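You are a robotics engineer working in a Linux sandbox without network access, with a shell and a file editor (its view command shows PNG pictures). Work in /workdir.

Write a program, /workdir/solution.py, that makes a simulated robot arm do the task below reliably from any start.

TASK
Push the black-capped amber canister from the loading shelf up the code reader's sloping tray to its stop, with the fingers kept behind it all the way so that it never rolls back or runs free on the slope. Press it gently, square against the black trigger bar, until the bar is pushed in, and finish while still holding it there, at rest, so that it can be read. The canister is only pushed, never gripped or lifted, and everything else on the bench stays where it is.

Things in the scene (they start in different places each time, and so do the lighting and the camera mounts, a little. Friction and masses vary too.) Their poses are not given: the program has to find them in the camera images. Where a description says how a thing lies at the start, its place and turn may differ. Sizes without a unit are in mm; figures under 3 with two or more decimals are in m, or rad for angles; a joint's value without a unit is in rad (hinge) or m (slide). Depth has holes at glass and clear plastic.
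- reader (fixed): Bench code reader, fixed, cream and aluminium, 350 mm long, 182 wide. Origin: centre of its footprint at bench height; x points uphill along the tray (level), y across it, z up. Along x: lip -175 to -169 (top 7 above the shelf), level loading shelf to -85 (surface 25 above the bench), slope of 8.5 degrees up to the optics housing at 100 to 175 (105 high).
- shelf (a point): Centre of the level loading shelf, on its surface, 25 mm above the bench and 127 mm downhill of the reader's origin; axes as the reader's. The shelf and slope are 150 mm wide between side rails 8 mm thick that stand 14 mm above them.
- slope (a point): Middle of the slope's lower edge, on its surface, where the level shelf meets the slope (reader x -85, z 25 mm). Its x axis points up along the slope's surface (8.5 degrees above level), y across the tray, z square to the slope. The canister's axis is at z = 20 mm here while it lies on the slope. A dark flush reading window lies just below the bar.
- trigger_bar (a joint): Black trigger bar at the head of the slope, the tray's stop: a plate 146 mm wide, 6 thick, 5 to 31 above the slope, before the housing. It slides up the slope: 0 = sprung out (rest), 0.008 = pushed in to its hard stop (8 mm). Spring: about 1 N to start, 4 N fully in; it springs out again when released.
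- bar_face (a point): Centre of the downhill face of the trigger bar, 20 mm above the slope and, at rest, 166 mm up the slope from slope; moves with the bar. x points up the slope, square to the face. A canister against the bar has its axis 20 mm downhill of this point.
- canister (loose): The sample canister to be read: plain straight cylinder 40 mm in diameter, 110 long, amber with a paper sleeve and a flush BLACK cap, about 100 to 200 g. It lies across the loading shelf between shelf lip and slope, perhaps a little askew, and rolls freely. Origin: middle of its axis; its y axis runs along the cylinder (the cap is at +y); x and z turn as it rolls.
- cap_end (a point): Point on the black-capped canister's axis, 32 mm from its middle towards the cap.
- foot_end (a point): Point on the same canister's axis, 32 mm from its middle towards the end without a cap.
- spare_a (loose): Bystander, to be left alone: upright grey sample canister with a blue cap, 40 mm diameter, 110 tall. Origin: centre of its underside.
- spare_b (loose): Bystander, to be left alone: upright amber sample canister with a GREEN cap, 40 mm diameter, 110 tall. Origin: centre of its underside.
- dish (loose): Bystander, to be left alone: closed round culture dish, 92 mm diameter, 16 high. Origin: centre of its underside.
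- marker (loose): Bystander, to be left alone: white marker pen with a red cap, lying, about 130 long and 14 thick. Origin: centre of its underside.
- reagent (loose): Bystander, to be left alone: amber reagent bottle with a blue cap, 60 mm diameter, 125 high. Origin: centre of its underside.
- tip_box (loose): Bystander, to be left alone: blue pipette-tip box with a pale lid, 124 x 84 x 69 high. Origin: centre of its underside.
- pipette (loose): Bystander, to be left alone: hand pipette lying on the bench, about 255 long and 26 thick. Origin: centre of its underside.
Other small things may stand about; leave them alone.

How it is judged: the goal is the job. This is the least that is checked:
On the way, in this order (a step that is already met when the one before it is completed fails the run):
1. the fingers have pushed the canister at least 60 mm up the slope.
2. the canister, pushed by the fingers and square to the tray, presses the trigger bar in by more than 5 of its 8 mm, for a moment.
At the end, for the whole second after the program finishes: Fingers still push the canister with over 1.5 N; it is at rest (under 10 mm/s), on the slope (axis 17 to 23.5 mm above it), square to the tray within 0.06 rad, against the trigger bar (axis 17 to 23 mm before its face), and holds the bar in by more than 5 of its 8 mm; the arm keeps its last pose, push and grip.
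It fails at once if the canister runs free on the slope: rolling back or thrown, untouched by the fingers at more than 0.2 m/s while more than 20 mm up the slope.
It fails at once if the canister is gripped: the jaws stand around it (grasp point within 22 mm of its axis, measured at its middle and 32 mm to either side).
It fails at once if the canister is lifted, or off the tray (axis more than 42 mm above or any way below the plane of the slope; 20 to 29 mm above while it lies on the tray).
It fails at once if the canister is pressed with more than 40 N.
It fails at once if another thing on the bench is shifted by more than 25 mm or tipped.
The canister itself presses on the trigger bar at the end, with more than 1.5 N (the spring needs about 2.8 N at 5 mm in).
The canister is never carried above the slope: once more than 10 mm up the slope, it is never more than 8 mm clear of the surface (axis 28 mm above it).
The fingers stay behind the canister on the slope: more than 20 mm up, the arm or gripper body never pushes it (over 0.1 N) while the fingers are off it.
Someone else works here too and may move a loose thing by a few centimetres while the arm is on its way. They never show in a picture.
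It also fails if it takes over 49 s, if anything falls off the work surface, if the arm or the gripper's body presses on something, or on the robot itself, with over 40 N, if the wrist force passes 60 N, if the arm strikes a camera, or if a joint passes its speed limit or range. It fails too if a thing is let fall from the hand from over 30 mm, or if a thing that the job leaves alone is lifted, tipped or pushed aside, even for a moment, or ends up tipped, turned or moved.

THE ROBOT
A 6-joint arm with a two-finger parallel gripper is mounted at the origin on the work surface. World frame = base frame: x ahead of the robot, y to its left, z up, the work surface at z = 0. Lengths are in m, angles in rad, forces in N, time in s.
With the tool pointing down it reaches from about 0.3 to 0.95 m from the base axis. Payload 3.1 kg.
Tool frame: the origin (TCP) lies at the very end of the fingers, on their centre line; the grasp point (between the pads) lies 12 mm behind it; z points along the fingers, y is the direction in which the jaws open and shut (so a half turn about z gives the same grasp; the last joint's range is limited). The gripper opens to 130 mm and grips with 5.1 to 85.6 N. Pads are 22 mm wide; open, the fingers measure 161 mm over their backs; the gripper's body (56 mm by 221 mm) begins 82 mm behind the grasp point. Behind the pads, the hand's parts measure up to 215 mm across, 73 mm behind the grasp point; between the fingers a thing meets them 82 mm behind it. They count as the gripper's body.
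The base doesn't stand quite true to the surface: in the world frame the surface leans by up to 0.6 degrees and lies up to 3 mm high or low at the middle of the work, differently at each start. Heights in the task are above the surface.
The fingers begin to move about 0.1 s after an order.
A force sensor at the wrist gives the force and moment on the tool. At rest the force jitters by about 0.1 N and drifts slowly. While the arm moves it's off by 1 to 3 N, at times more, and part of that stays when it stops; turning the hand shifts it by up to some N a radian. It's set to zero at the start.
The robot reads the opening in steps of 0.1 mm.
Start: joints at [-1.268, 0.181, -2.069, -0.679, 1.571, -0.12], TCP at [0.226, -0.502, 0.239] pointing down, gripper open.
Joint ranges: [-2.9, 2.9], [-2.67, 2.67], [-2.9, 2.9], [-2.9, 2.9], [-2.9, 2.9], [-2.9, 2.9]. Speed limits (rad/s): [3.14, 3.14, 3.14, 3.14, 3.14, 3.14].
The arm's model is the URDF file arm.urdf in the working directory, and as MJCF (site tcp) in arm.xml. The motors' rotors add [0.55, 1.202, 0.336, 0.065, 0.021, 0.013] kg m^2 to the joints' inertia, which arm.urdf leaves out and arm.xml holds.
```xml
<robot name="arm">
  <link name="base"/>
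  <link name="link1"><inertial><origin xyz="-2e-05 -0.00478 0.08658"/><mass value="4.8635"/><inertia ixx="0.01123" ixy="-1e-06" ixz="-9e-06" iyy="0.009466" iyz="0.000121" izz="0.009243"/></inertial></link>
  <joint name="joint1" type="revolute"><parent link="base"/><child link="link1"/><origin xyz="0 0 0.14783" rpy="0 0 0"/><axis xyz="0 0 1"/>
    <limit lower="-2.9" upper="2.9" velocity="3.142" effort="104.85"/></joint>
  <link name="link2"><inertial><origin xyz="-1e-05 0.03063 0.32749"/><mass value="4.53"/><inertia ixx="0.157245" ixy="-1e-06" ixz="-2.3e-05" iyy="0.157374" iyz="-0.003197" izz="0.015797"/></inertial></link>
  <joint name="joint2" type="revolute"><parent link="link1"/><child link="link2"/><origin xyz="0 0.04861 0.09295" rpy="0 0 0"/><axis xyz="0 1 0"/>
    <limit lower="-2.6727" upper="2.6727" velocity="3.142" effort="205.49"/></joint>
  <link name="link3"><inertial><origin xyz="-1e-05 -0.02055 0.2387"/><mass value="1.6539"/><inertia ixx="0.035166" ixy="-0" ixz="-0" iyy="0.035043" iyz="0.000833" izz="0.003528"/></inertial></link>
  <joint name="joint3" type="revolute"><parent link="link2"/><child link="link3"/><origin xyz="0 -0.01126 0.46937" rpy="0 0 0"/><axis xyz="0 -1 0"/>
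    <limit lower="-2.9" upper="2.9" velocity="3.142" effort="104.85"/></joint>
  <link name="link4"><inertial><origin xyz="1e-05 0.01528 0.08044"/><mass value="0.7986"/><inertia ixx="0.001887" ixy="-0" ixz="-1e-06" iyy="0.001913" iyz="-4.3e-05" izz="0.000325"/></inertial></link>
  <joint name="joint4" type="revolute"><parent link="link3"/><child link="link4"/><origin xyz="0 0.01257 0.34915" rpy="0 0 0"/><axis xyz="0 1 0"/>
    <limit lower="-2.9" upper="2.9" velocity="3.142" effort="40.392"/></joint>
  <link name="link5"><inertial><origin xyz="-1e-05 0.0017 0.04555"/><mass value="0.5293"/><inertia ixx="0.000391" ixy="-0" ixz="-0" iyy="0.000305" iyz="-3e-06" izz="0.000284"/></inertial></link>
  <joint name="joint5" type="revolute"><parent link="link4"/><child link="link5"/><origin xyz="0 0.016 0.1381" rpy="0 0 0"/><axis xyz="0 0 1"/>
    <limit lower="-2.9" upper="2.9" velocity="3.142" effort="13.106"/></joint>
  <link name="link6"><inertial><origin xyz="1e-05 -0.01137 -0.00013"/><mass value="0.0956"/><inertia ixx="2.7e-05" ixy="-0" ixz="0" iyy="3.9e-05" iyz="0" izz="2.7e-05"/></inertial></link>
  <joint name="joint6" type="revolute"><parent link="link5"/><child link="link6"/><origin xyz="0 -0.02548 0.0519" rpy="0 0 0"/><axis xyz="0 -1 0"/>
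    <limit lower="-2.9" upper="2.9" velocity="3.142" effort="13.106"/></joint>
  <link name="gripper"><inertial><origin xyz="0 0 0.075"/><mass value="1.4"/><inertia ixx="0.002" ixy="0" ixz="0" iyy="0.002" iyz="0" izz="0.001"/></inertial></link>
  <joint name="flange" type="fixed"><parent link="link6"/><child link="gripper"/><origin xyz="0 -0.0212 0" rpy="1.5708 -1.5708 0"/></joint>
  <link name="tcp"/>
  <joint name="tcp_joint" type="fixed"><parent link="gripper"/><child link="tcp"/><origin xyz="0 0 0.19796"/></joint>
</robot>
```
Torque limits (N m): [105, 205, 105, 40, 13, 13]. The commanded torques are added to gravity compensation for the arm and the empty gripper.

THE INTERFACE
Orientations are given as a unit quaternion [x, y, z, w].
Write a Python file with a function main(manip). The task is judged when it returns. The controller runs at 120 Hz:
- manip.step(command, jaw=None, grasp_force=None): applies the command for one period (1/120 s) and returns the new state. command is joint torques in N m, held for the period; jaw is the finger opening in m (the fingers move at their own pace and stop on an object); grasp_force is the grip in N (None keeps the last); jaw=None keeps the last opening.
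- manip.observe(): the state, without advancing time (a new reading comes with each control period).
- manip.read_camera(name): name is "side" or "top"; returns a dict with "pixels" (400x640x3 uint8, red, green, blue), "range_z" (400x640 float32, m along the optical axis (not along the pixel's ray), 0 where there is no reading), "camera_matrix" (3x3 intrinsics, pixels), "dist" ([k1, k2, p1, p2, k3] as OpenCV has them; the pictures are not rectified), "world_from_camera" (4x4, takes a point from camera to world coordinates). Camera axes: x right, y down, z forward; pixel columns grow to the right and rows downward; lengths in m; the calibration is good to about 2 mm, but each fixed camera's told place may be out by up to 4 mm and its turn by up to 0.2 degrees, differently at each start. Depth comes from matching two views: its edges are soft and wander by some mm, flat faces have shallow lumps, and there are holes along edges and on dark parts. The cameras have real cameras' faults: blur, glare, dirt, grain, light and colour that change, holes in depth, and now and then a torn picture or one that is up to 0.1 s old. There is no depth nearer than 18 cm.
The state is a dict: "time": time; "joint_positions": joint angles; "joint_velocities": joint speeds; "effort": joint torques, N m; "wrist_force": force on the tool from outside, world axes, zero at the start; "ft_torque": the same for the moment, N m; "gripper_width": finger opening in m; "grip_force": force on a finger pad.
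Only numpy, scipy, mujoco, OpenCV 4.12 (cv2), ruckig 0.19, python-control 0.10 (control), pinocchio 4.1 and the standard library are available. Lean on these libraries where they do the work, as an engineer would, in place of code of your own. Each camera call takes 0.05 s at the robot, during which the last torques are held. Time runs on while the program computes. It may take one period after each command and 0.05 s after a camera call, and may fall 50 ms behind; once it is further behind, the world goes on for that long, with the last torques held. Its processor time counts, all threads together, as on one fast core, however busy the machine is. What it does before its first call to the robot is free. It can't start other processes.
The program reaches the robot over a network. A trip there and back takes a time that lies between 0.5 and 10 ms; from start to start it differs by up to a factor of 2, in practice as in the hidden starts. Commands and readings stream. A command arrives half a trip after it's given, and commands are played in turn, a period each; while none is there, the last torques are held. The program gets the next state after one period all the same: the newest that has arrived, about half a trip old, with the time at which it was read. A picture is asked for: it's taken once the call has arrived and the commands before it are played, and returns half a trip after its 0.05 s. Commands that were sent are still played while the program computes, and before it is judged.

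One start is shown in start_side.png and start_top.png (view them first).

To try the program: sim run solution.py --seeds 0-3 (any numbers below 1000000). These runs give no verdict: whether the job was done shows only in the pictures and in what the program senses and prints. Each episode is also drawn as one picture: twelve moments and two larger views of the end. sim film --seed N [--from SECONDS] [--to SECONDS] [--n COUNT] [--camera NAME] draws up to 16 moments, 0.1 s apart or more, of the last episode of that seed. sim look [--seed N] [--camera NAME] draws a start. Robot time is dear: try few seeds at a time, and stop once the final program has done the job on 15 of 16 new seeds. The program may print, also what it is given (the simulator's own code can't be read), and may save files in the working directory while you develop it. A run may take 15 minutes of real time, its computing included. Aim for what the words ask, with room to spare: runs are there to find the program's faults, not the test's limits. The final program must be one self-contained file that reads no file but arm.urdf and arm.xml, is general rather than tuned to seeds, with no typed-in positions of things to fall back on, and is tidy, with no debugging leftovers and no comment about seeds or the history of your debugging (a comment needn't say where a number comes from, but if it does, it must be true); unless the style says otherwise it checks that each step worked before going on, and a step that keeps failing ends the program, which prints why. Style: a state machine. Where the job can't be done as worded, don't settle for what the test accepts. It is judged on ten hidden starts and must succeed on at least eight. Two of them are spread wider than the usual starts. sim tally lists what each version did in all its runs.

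View /workdir/start_side.png

View /workdir/start_top.png

```bash
cd /workdir; ls -la; cat arm.xml; sim --help; nproc
```

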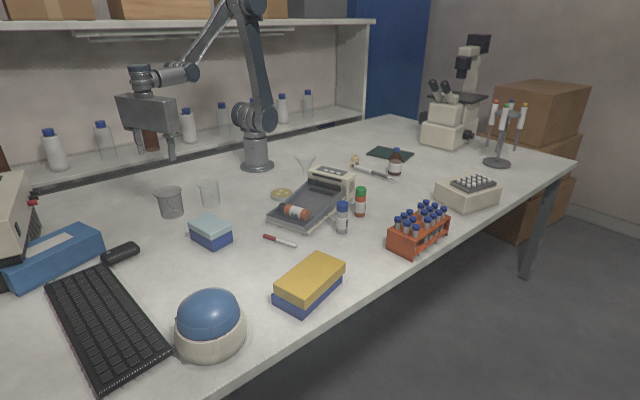

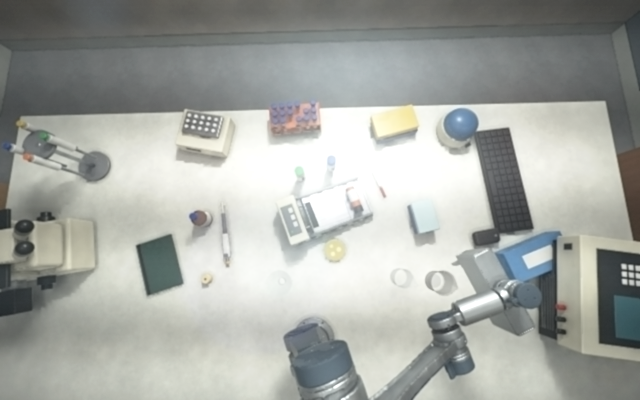

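```text
total 632
drwxr-xr-x  3 agent agent   4096 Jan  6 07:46 .
drwxr-xr-x 23 root  root    4096 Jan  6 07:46 ..
-rw-r--r--  1 agent agent   3044 Jan  1  1970 arm.urdf
-rw-r--r--  1 agent agent   2080 Jan  1  1970 arm.xml
drwxr-xr-x  2 agent agent   4096 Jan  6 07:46 pics
-rw-r--r--  1 agent agent 363465 Jan  1  1970 start_side.png
-rw-r--r--  1 agent agent 258665 Jan  1  1970 start_top.png
<mujoco model="arm">
  <compiler angle="radian" eulerseq="XYZ"/>
  <worldbody>
    <body name="link1" pos="0 0 0.14783" euler="0 0 0">
      <joint name="joint1" axis="0 0 1" range="-2.9 2.9" armature="0.55"/>
      <inertial pos="-2e-05 -0.00478 0.08658" mass="4.8635" fullinertia="0.01123 0.009466 0.009243 -1e-06 -9e-06 0.000121"/>
      <body name="link2" pos="0 0.04861 0.09295" euler="0 0 0">
        <joint name="joint2" axis="0 1 0" range="-2.6727 2.6727" armature="1.2"/>
        <inertial pos="-1e-05 0.03063 0.32749" mass="4.53" fullinertia="0.157245 0.157374 0.015797 -1e-06 -2.3e-05 -0.003197"/>
        <body name="link3" pos="0 -0.01126 0.46937" euler="0 0 0">
          <joint name="joint3" axis="0 -1 0" range="-2.9 2.9" armature="0.336"/>
          <inertial pos="-1e-05 -0.02055 0.2387" mass="1.6539" fullinertia="0.035166 0.035043 0.003528 -0 -0 0.000833"/>
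          <body name="link4" pos="0 0.01257 0.34915" euler="0 0 0">
            <joint name="joint4" axis="0 1 0" range="-2.9 2.9" armature="0.0649"/>
            <inertial pos="1e-05 0.01528 0.08044" mass="0.7986" fullinertia="0.001887 0.001913 0.000325 -0 -1e-06 -4.3e-05"/>
            <body name="link5" pos="0 0.016 0.1381" euler="0 0 0">
              <joint name="joint5" axis="0 0 1" range="-2.9 2.9" armature="0.021"/>
              <inertial pos="-1e-05 0.0017 0.04555" mass="0.5293" fullinertia="0.000391 0.000305 0.000284 -0 -0 -3e-06"/>
              <body name="link6" pos="0 -0.02548 0.0519" euler="0 0 0">
                <joint name="joint6" axis="0 -1 0" range="-2.9 2.9" armature="0.0128"/>
                <inertial pos="1e-05 -0.01137 -0.00013" mass="0.0956" fullinertia="2.7e-05 3.9e-05 2.7e-05 -0 0 0"/>
                <body name="gripper" pos="0 -0.0212 0" euler="1.5708 -1.5708 0">
                  <inertial pos="0 0 0.075" mass="1.4" diaginertia="0.002 0.002 0.001"/>
                  <site name="tcp" pos="0 0 0.19796"/>
                </body>
              </body>
            </body>
          </body>
        </body>
      </body>
    </body>
  </worldbody>
</mujoco>usage: sim [-h] {run,look,film,tally} ...

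positional arguments:
  {run,look,film,tally}

options:
  -h, --help            show this help message and exit
4
```

```bash
cd /workdir; for c in run look film tally; do sim $c --help; done; cat arm.urdf | head -5; ls pics; python3 -c "import matplotlib; print(matplotlib.__version__)"
cat > grab.py <<'E'
import numpy as np, time, os, pickle
def main(manip):
    s=manip.observe(); print(s)
    q0=np.array(s['joint_positions']); out=[]
    kp=np.array([300,400,200,60,15,10.]);kd=np.array([25,35,15,3,.7,.4])
    for k in range(3):
        for c in ('side','top'):
            out.append((c,manip.read_camera(c)))
            for i in range(6):
                s=manip.observe()
                s=manip.step(kp*(q0-s['joint_positions'])-kd*np.array(s['joint_velocities']),jaw=0.06)
    print(s)
    os.makedirs('data',exist_ok=True)
    pickle.dump(out,open('data/g_%d.pkl'%(time.time()*1000),'wb'))
E
sim run grab.py --seeds 0-3; ls data pics
```

```text
usage: sim run [-h] [--seeds SEEDS] [--film] program

positional arguments:
  program

options:
  -h, --help     show this help message and exit
  --seeds SEEDS
  --film
usage: sim look [-h] [--seed SEED] [--camera CAMERA]

options:
  -h, --help       show this help message and exit
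  --seed SEED
  --camera CAMERA
usage: sim film [-h] [--seed SEED] [--from START] [--to STOP] [--n N]
                [--camera CAMERA]

options:
  -h, --help       show this help message and exit
  --seed SEED
  --from START
  --to STOP
  --n N
  --camera CAMERA
usage: sim tally [-h] [program]

positional arguments:
  program

options:
  -h, --help  show this help message and exit
<robot name="arm">
  <link name="base"/>
  <link name="link1"><inertial><origin xyz="-2e-05 -0.00478 0.08658"/><mass value="4.8635"/><inertia ixx="0.01123" ixy="-1e-06" ixz="-9e-06" iyy="0.009466" iyz="0.000121" izz="0.009243"/></inertial></link>
  <joint name="joint1" type="revolute"><parent link="base"/><child link="link1"/><origin xyz="0 0 0.14783" rpy="0 0 0"/><axis xyz="0 0 1"/>
    <limit lower="-2.9" upper="2.9" velocity="3.142" effort="104.85"/></joint>
3.11.2
seed 0: ran (1.92 s)
  peaks (forces smoothed over 0.04 s; joint_speed as a share of its limit): {'wrist_N': 1.98, 'joint_speed': 0.01}
  printed:
    {'time': 0.0, 'joint_positions': array([-1.26693379,  0.18491561, -2.07356943, -0.67682632,  1.57109604,
           -0.12009456]), 'joint_velocities': array([ 7.00666473e-04, -4.06704978e-04, -1.41411260e-03, -5.94528904e-04,
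           -1.16796029e-03, -4.69081634e-05]), 'effort': array([-2.75706761e-02, -2.16815170e+01,  1.46839106e+01, -4.40249731e+00,
           -8.27794328e-03,  1.41843007e-02]), 'wrist_force': array([0., 0., 0.]), 'ft_torque': array([-7.34159324e-05, -1.03298562e-03,  6.24863747e-04]), 'grip_force': 0.0, 'gripper_width': 0.130338}
    {'time': 0.6167, 'joint_positions': array([-1.26676534,  0.18483177, -2.07347033, -0.67692675,  1.5709956 ,
           -0.12007951]), 'joint_velocities': array([-0.00099126, -0.00078109, -0.00134447, -0.00261264,  0.00106636,
           -0.00130248]), 'effort': array([-1.22877036e-01, -2.12065808e+01,  1.48900939e+01, -4.34791145e+00,
           -5.19782079e-02,  3.30463898e-03]), 'wrist_force': array([-0.11050567, -0.43021391,  1.01624137]), 'ft_torque': array([-0.03550943,  0.00986357,  0.00035616]), 'grip_force': 0.0, 'gripper_width': 0.060138}
seed 1: ran (1.92 s)
  peaks (forces smoothed over 0.04 s; joint_speed as a share of its limit): {'wrist_N': 1.87, 'joint_speed': 0.01}
  printed:
    {'time': 0.0, 'joint_positions': array([-1.26958833,  0.18491131, -2.07357336, -0.67683786,  1.56847871,
           -0.12009115]), 'joint_velocities': array([-2.63270528e-04,  2.73710030e-04, -1.20770420e-03, -7.00615373e-05,
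            1.51149302e-03,  1.17192658e-03]), 'effort': array([  0.20256269, -21.78968669,  14.67384699,  -4.39329528,
             0.08582356,   0.03301149]), 'wrist_force': array([0., 0., 0.]), 'ft_torque': array([0.01197289, 0.00798147, 0.00451152]), 'grip_force': 0.0, 'gripper_width': 0.130338}
    {'time': 0.6167, 'joint_positions': array([-1.26960666,  0.184823  , -2.07346512, -0.67692413,  1.56818423,
           -0.12009382]), 'joint_velocities': array([ 4.40734717e-05,  9.51281334e-04,  1.14691624e-03, -2.56411892e-04,
           -1.96004851e-05, -4.52956200e-05]), 'effort': array([  0.0930878 , -21.26458673,  14.90124361,  -4.3799485 ,
             0.02770206,   0.03108235]), 'wrist_force': array([-0.10862853, -0.18843712,  0.9562269 ]), 'ft_torque': array([-0.02052643,  0.00829225,  0.00637303]), 'grip_force': 0.0, 'gripper_width': 0.060138}
seed 2: ran (1.97 s, 0.06 s of it while the program computed)
  peaks (forces smoothed over 0.04 s; joint_speed as a share of its limit): {'wrist_N': 1.9, 'joint_speed': 0.01}
  printed:
    {'time': 0.0, 'joint_positions': array([-1.26661907,  0.18492123, -2.07357111, -0.67682952,  1.57178338,
           -0.12007   ]), 'joint_velocities': array([-0.00043722, -0.00059678,  0.00087158,  0.00049971,  0.00084158,
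           -0.00107261]), 'effort': array([-7.95852269e-02, -2.17460920e+01,  1.46873015e+01, -4.40363441e+00,
           -7.54949819e-03, -2.55515326e-02]), 'wrist_force': array([0., 0., 0.]), 'ft_torque': array([-0.0001838 ,  0.0017394 ,  0.00131167]), 'grip_force': 0.0, 'gripper_width': 0.130338}
    {'time': 0.675, 'joint_positions': array([-1.26661491,  0.18482554, -2.07346842, -0.67690855,  1.57175894,
           -0.12008059]), 'joint_velocities': array([ 0.00092685, -0.00012864,  0.00170486, -0.00082021, -0.00061669,
           -0.00074875]), 'effort': array([-1.09751756e-01, -2.10895464e+01,  1.48766806e+01, -4.37795859e+00,
           -1.42266923e-02, -5.82485028e-03]), 'wrist_force': array([ 0.24384854, -0.0553928 ,  0.89852138]), 'ft_torque': array([-0.01503035, -0.02155743,  0.00131466]), 'grip_force': 0.0, 'gripper_width': 0.060138}
seed 3: ran (1.97 s, 0.05 s of it while the program computed)
  peaks (forces smoothed over 0.04 s; joint_speed as a share of its limit): {'wrist_N': 1.78, 'joint_speed': 0.01}
  printed:
    {'time': 0.0, 'joint_positions': array([-1.26660802,  0.18493503, -2.07355201, -0.67684542,  1.57341248,
           -0.12007196]), 'joint_velocities': array([-0.00066544,  0.00072448,  0.00013358,  0.00076949, -0.00032061,
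           -0.00074395]), 'effort': array([-2.15809553e-01, -2.19505444e+01,  1.46186145e+01, -4.35504818e+00,
           -3.44987058e-02, -5.08947050e-03]), 'wrist_force': array([0., 0., 0.]), 'ft_torque': array([-0.00942559,  0.00147631,  0.00718537]), 'grip_force': 0.0, 'gripper_width': 0.130338}
    {'time': 0.6167, 'joint_positions': array([-1.2666128 ,  0.18484711, -2.0734684 , -0.67693061,  1.57341169,
           -0.12008025]), 'joint_velocities': array([ 7.54079074e-05, -1.40936371e-04, -3.14253201e-04,  6.85562301e-04,
            1.05625688e-03,  3.25257290e-04]), 'effort': array([ -0.21230451, -21.25738792,  14.80911379,  -4.36333166,
            -0.05037081,   0.05957126]), 'wrist_force': array([-0.27900917, -0.36935268,  1.11124401]), 'ft_torque': array([-0.02283109,  0.02973165, -0.00551602]), 'grip_force': 0.0, 'gripper_width': 0.060138}
seed 0 drawn, picture: /workdir/pics/film_4_0.png
seed 1 drawn, picture: /workdir/pics/film_4_1.png
seed 2 drawn, picture: /workdir/pics/film_4_2.png
seed 3 drawn, picture: /workdir/pics/film_4_3.png
4 run
data:
g_1799221636441.pkl
g_1799221636493.pkl
g_1799221636610.pkl
g_1799221636944.pkl

pics:
film_4_0.png
film_4_1.png
film_4_2.png
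film_4_3.png
```

```bash
cd /workdir; cat > v.py <<'E'
import pickle,glob,numpy as np,cv2
np.set_printoptions(precision=3,suppress=True)
rows=[]
for f in sorted(glob.glob('data/g_*.pkl')):
    d=pickle.load(open(f,'rb')); row=[]
    for c,im in d[:2]:
        if not rows: print(c,im['camera_matrix'],im['dist'],im['world_from_camera'])
        K=im['camera_matrix'];T=im['world_from_camera']
        x0,y0=(230,130) if c=='side' else (245,145)
        r=im['range_z']; H,W=r.shape
        uv=np.stack(np.meshgrid(np.arange(W),np.arange(H)),-1).reshape(-1,1,2).astype(np.float32)
        n=cv2.undistortPoints(uv,K,np.array(im['dist'])).reshape(H,W,2)
        P=np.dstack([n*r[...,None],r])@T[:3,:3].T+T[:3,3]
        z=cv2.applyColorMap(np.clip((P[...,2]+.01)/.13*255,0,255).astype(np.uint8),cv2.COLORMAP_TURBO); z[r==0]=0
        for a in (im['pixels'][...,::-1],z):
            row.append(cv2.resize(a[y0:y0+130,x0:x0+160],None,fx=3,fy=3,interpolation=cv2.INTER_CUBIC))
    rows.append(np.hstack(row))
cv2.imwrite('o.png',np.vstack(rows))
E
python3 v.py
```

View /workdir/o.png

View /workdir/pics/film_4_1.png

```text
side [[366.18   0.   321.49]
 [  0.   366.23 195.12]
 [  0.     0.     1.  ]] [-0.033  0.037  0.    -0.    -0.013] [[ 0.628  0.316 -0.711  1.47 ]
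 [ 0.777 -0.291  0.558 -0.788]
 [-0.03  -0.903 -0.429  0.635]
 [ 0.     0.     0.     1.   ]]
top [[291.411   0.    320.622]
 [  0.    291.233 203.589]
 [  0.      0.      1.   ]] [0. 0. 0. 0. 0.] [[-0.02  -0.983  0.181  0.321]
 [-1.     0.02  -0.001 -0.054]
 [-0.003 -0.181 -0.984  1.217]
 [ 0.     0.     0.     1.   ]]
```

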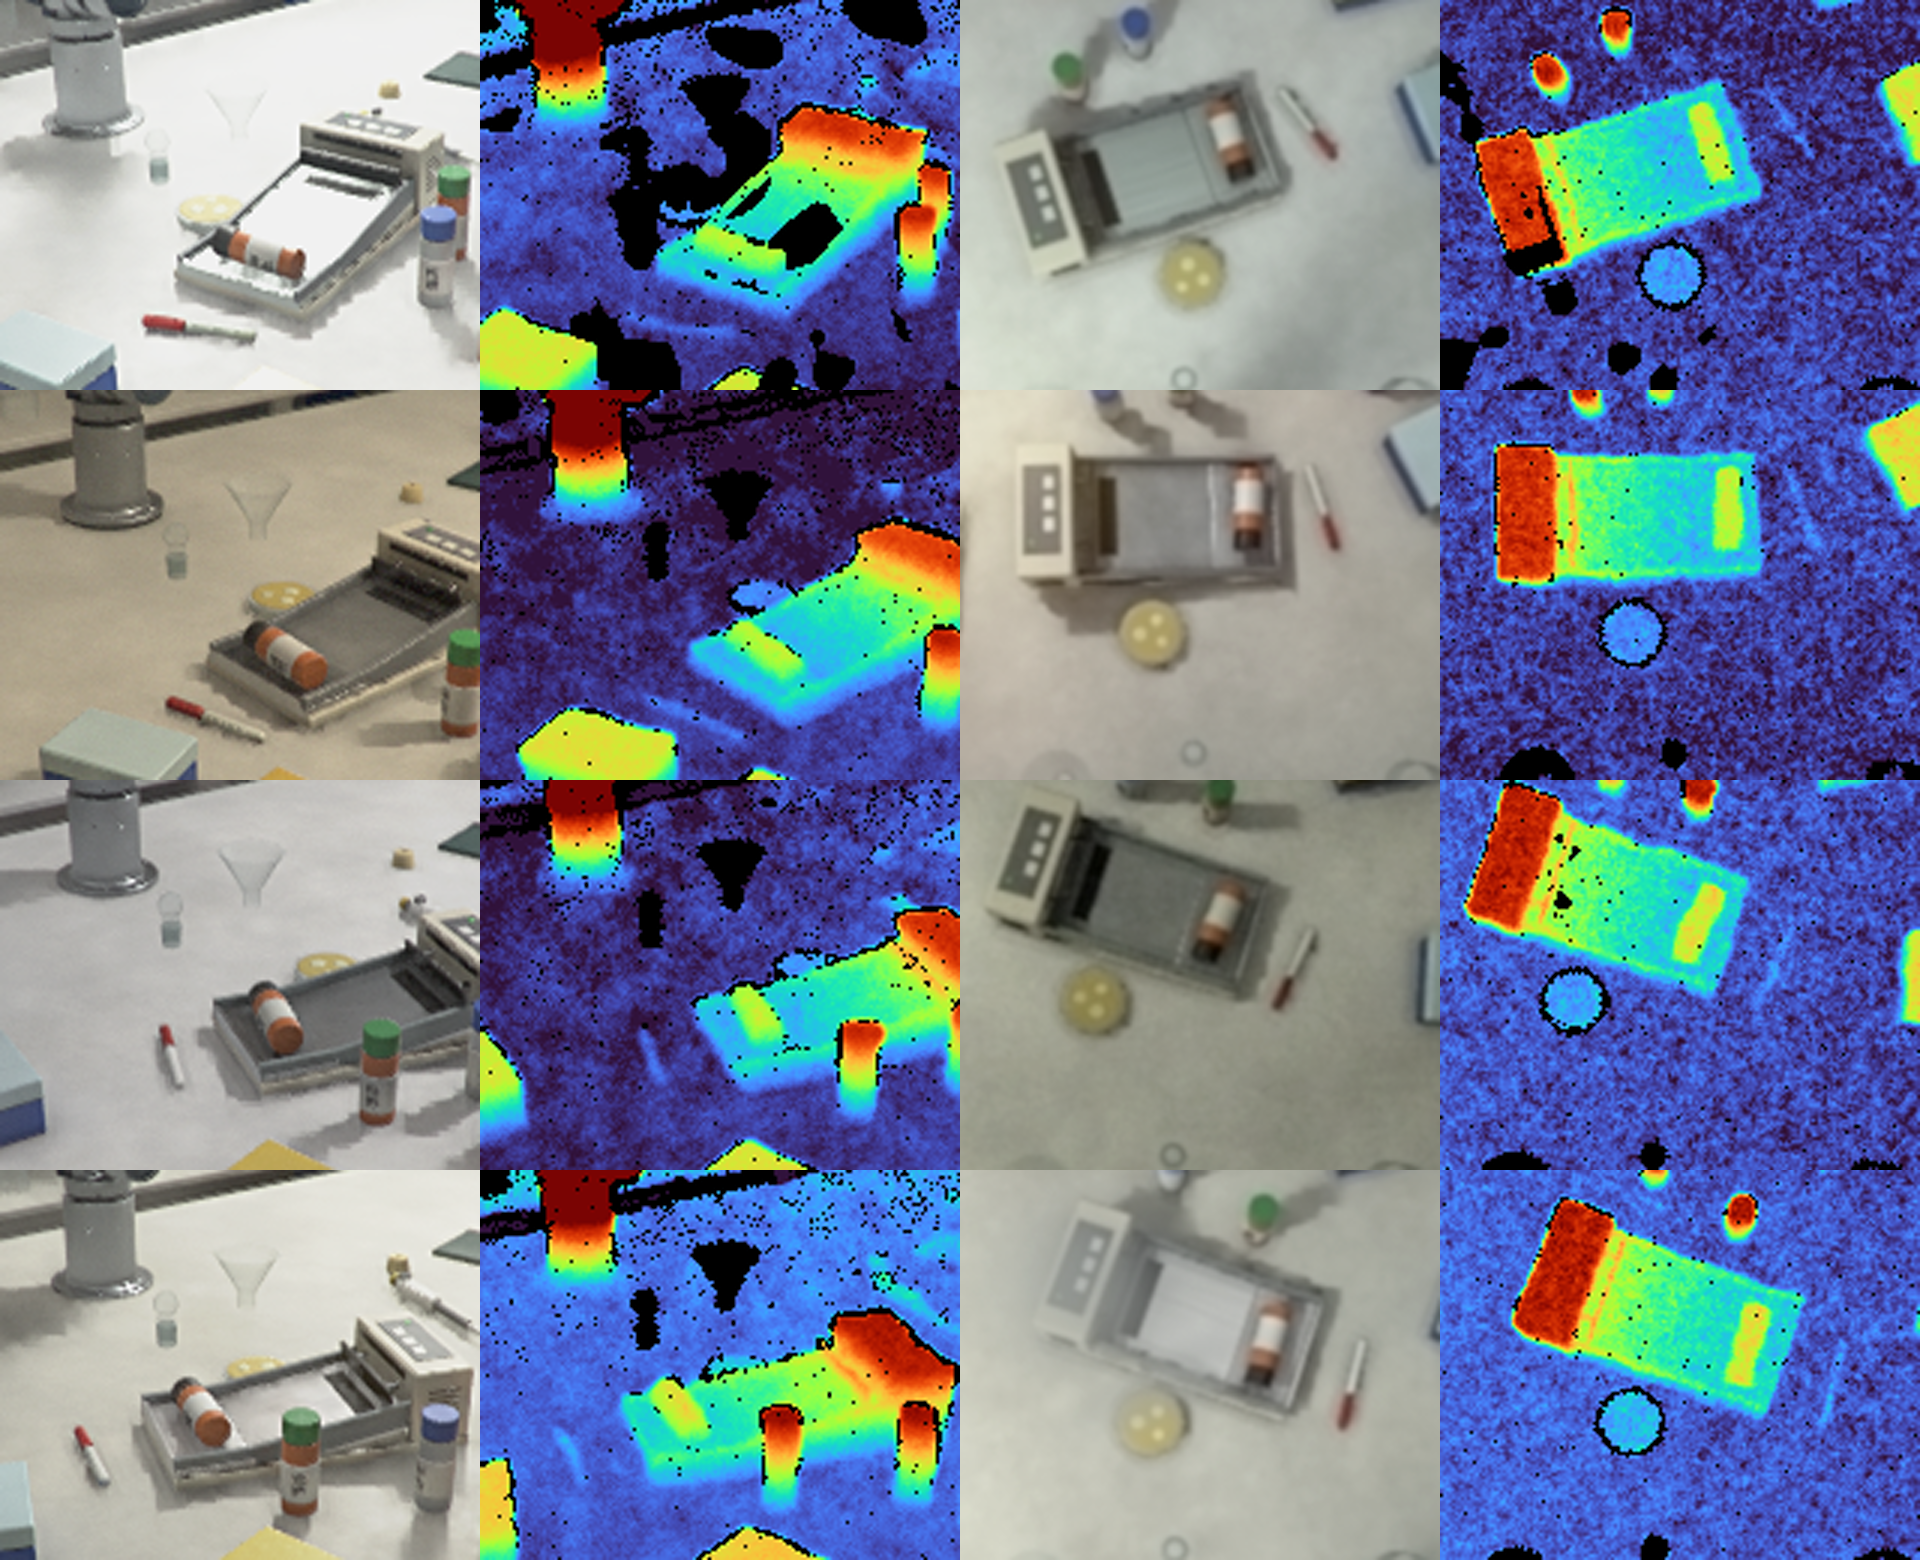

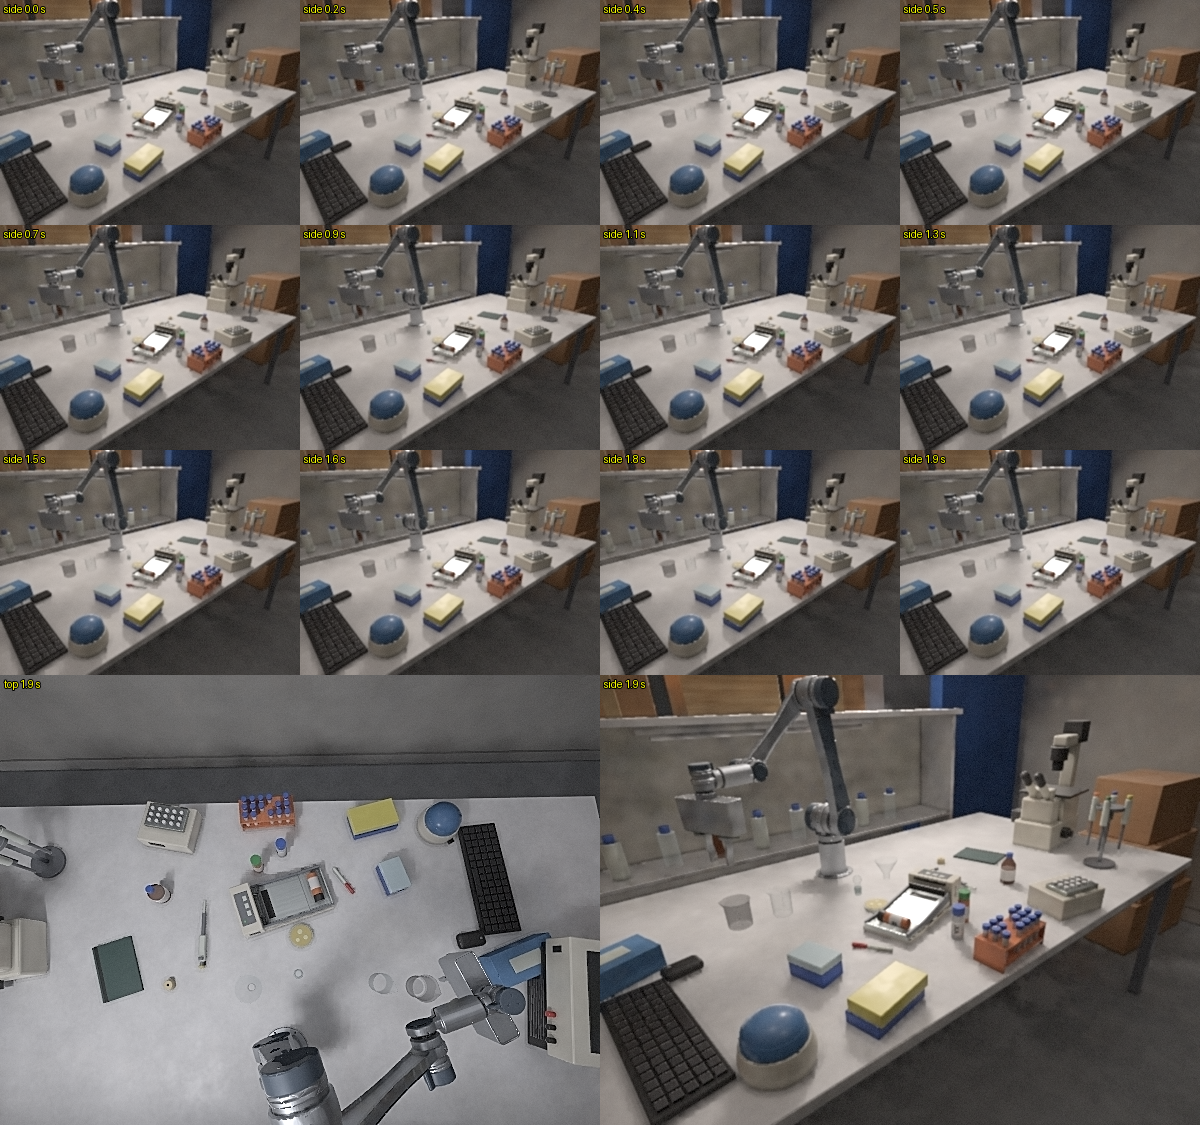

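```bash
cd /workdir; cat > per.py <<'E'
import numpy as np, cv2
from scipy.optimize import least_squares
from scipy.spatial.transform import Rotation

# ---- The reader and the canister, from the task's description (m, rad; reader frame) ----
LIP_BACK, LIP_FRONT, LIP_TOP = -0.175, -0.169, 0.032
SHELF_TOP, SLOPE_FOOT, SLOPE_ANGLE = 0.025, -0.085, np.radians(8.5)
TRAY_HALF, RAIL_THICK, RAIL_HEIGHT, READER_HALF = 0.075, 0.008, 0.014, 0.091
HOUSING_FRONT, HOUSING_BACK, HOUSING_TOP = 0.100, 0.175, 0.105
BAR_FACE, BAR_THICK, BAR_TOP, BAR_TRAVEL = 0.166, 0.006, 0.031, 0.008
RADIUS, HALF_LENGTH = 0.020, 0.055
SLOPE_ORIGIN = np.array([SLOPE_FOOT, 0.0, SHELF_TOP])
SLOPE_AXES = Rotation.from_euler("y", -SLOPE_ANGLE).as_matrix()
UPHILL, ACROSS, NORMAL = SLOPE_AXES.T


class StepFailed(Exception):
    """A step did not work; the message says why."""


class Frame:
    """A rigid frame, given by its axes and origin in the world."""

    def __init__(self, axes, origin):
        self.axes, self.origin = axes, origin

    def to_world(self, local):
        return local @ self.axes.T + self.origin

    def to_local(self, world):
        return (world - self.origin) @ self.axes

    def moved(self, shift, yaw=0.0):
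        return Frame(self.axes @ turn(yaw), self.to_world(np.asarray(shift, float)))


def turn(yaw):
    c, s = np.cos(yaw), np.sin(yaw)
    return np.array([[c, -s, 0.0], [s, c, 0.0], [0.0, 0.0, 1.0]])


def tray_height(x):
    return SHELF_TOP + np.maximum(x - SLOPE_FOOT, 0.0) * np.tan(SLOPE_ANGLE)


def pixel_rays(shot):
    rows, cols = shot["range_z"].shape
    size=(cols,rows)
    grid = np.stack(np.meshgrid(np.arange(cols), np.arange(rows)), -1).astype(np.float32)
    flat = cv2.undistortPoints(grid.reshape(-1, 1, 2), np.asarray(shot["camera_matrix"]), np.asarray(shot["dist"], float))
    return np.column_stack([flat.reshape(-1, 2), np.ones(rows * cols, np.float32)])


def cloud(shots, rays):
    depths = np.sort([s["range_z"].ravel() for s in shots], axis=0)
    n = len(shots)
    count = (depths > 0).sum(0)
    seen = np.flatnonzero(count > n // 2)
    first = n - count[seen]
    depth = 0.5 * (depths[(first + n - 1) // 2, seen] + depths[(first + n) // 2, seen])
    pose = np.asarray(shots[0]["world_from_camera"])
    return (rays[seen] * depth[:, None]) @ pose[:3, :3].T + pose[:3, 3]


def fit_bench(points):
    x, y, z = points.T
    near = points[(x > 0.2) & (x < 0.8) & (abs(y) < 0.45) & (abs(z) < 0.03)][::3]
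    design = np.column_stack([near[:, :2], np.ones(len(near))])
    plane = np.array([0, 0, np.median(near[:, 2])])
    for band in (0.012, 0.008, 0.005, 0.005):
        on = abs(near[:, 2] - design @ plane) < band
        plane = np.linalg.lstsq(design[on], near[on, 2], rcond=None)[0]
    return Frame(Rotation.from_rotvec([plane[1], -plane[0], 0]).as_matrix(), np.array([0, 0, plane[2]]))


def search_reader(points):
    cell, corner, shape, half = 0.008, np.array([0.05, -0.8]), (130, 200), 28
    levels = np.array([0.0, 0.028, 0.042, 0.056, HOUSING_TOP])
    index = np.floor((points[:, :2] - corner) / cell + 0.5).astype(int)
    inside = ((index >= 0) & (index < shape)).all(1)
    flat, z = np.ravel_multi_index(index[inside].T, shape), points[inside, 2]
    count = np.maximum(np.bincount(flat, minlength=np.prod(shape)), 1)
    maps = [(np.bincount(flat, np.exp(-((z - h) / 0.012) ** 2), np.prod(shape)) / count).reshape(shape).astype(np.float32) for h in levels]
    u, v = np.mgrid[-half:half + 1, -half:half + 1] * cell
    best = (-1, None)
    for yaw in np.radians(np.arange(0, 360, 8)):
        x, y = u * np.cos(yaw) + v * np.sin(yaw), v * np.cos(yaw) - u * np.sin(yaw)
        outside = np.maximum(abs(x) - HOUSING_BACK, abs(y) - READER_HALF)
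        height = np.where(outside > 0, 0, np.where(x > HOUSING_FRONT, HOUSING_TOP, tray_height(x)))
        level = np.where(outside < 0.025, abs(height[..., None] - levels).argmin(-1), -1)
        score = sum(cv2.matchTemplate(m, (level == k).astype(np.float32), cv2.TM_CCORR) for k, m in enumerate(maps)) / (level >= 0).sum()
        at = np.unravel_index(score.argmax(), score.shape)
        if score[at] > best[0]:
            best = (score[at], np.r_[corner + (np.array(at) + half) * cell, 0], yaw)
    return best


def box_distance(*overs):
    overs = np.array(overs)
    return np.sqrt((np.maximum(overs, 0) ** 2).sum(0)) + np.minimum(overs.max(0), 0)


def span(v, low, high):
    return np.maximum(low - v, v - high)


def reader_distance(points):
    x, y, z = points.T
    y = abs(y)
    s, _, n = ((points - SLOPE_ORIGIN) @ SLOPE_AXES).T
    above = np.minimum(z - SHELF_TOP, n)
    length = span(x, LIP_BACK, HOUSING_BACK)
    return np.min([
        z,
        box_distance(length, y - TRAY_HALF - RAIL_THICK, above),
        box_distance(length, span(y, TRAY_HALF, TRAY_HALF + RAIL_THICK), above - RAIL_HEIGHT),
        box_distance(span(x, LIP_BACK, LIP_FRONT), y - TRAY_HALF, z - LIP_TOP),
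        box_distance(span(x, HOUSING_FRONT, HOUSING_BACK), y - READER_HALF, z - HOUSING_TOP),
        box_distance(span(s, BAR_FACE, BAR_FACE + BAR_THICK), y - TRAY_HALF, n - BAR_TOP),
    ], axis=0)


def fit_reader(points, guess):
    for _ in range(2):
        local = guess.to_local(points)
        local = local[(abs(local[:, 0]) < 0.195) & (abs(local[:, 1]) < 0.105) & (local[:, 2] < 0.125)]
        fit = least_squares(lambda p: reader_distance((local - p[:3]) @ turn(p[3])), np.zeros(4), loss="cauchy", f_scale=0.003, x_scale=[.01,.01,.01,.1], ftol=1e-4, max_nfev=15)
        guess = guess.moved(fit.x[:3], fit.x[3])
    return guess, np.mean(abs(fit.fun) < 0.005), len(local)
E
cat > t.py <<'E'
import pickle,glob,time
from per import *
import matplotlib; matplotlib.use('Agg'); import matplotlib.pyplot as plt
np.set_printoptions(precision=4,suppress=True)
fig,ax=plt.subplots(8,3,figsize=(20,20))
for i,f in enumerate(sorted(glob.glob('data/g_*.pkl'))):
    d=pickle.load(open(f,'rb'))
    for j,c in enumerate(('top','side')):
        t=time.process_time()
        sh=[s for n,s in d if n==c]; P=cloud(sh,pixel_rays(sh[0])); b=fit_bench(P); t1=time.process_time()
        if c=='top': sc,o,yaw=search_reader(b.to_local(P))
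        t2=time.process_time()
        F,q,n=fit_reader(P,b.moved(o,yaw)); t3=time.process_time()
        print(i,c,round(sc,2),F.origin,np.arctan2(F.axes[1,0],F.axes[0,0]).round(4),F.axes[:,2],'dz',b.to_local(F.origin)[2].round(4),round(q,2),n,np.diff([t,t1,t2,t3]), np.std((sh[0]['range_z']-sh[1]['range_z'])[(abs(sh[0]['range_z']-sh[1]['range_z'])<.02)&(sh[0]['range_z']>0)]))
        L=F.to_local(P)*1000; L=L[(abs(L[:,0])<220)&(abs(L[:,1])<120)]
        a=ax[2*i+j]
        a[0].scatter(L[:,0],L[:,1],c=L[:,2],s=12,cmap='turbo',vmin=0,vmax=110); a[0].plot([-175,175,175,-175,-175],[-91,-91,91,91,-91],'k',lw=.5)
        m=abs(L[:,1])<45; a[1].plot(L[m,0],L[m,2],'.',ms=2); a[1].plot([-175,-175,-169,-169,-85,100,100,175,175],[0,32,32,25,25,52.6,105,105,0],'r',lw=.7)
        m=(L[:,0]>-80)&(L[:,0]<40); a[2].plot(L[m,1],L[m,2]-1000*tray_height(L[m,0]/1000),'.',ms=2); a[2].plot([-83,-83,-75,-75,75,75,83,83],[-30,14,14,0,0,14,14,-30],'r',lw=.7);a[2].set_ylim(-50,30)
plt.tight_layout();plt.savefig('o.png',dpi=90)
E
OMP_NUM_THREADS=1 python3 t.py
```

View /workdir/o.png

```text
0 top 0.71 [ 0.541   0.0071 -0.002 ] 1.8747 [ 0.0092 -0.003   1.    ] dz 0.0004 0.83 4472 [0.0877 0.0946 0.0545] 0.0068977266
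0 side 0.71 [ 0.5454  0.0016 -0.0024] 1.8936 [0.0104 0.0007 0.9999] dz 0.0001 0.47 6662 [0.0531 0.     0.0554] 0.007610265
1 top 0.71 [ 0.5878  0.0113 -0.0002] 1.6143 [-0.0094 -0.0006  1.    ] dz 0.0007 0.85 4463 [0.081  0.0966 0.0493] 0.0067884675
1 side 0.71 [ 0.5937  0.014  -0.0037] 1.6413 [-0.0119  0.001   0.9999] dz -0.0001 0.46 7422 [0.0539 0.     0.0518] 0.00756448
2 top 0.71 [0.6245 0.0113 0.003 ] 1.2826 [-0.0041 -0.0069  1.    ] dz 0.0004 0.84 4488 [0.0531 0.1024 0.0393] 0.0069231545
2 side 0.71 [ 0.6274  0.0096 -0.0017] 1.2917 [-0.0053 -0.0075  1.    ] dz 0.0004 0.46 7230 [0.0615 0.     0.0523] 0.0075836913
3 top 0.72 [ 0.5835 -0.0629  0.0042] 1.2291 [ 0.0003 -0.0068  1.    ] dz 0.0003 0.85 4684 [0.0844 0.1324 0.057 ] 0.006787405
3 side 0.72 [ 0.584  -0.0648  0.006 ] 1.2566 [ 0.003  -0.0082  1.    ] dz 0.0002 0.45 7475 [0.0615 0.     0.0429] 0.007608202
```

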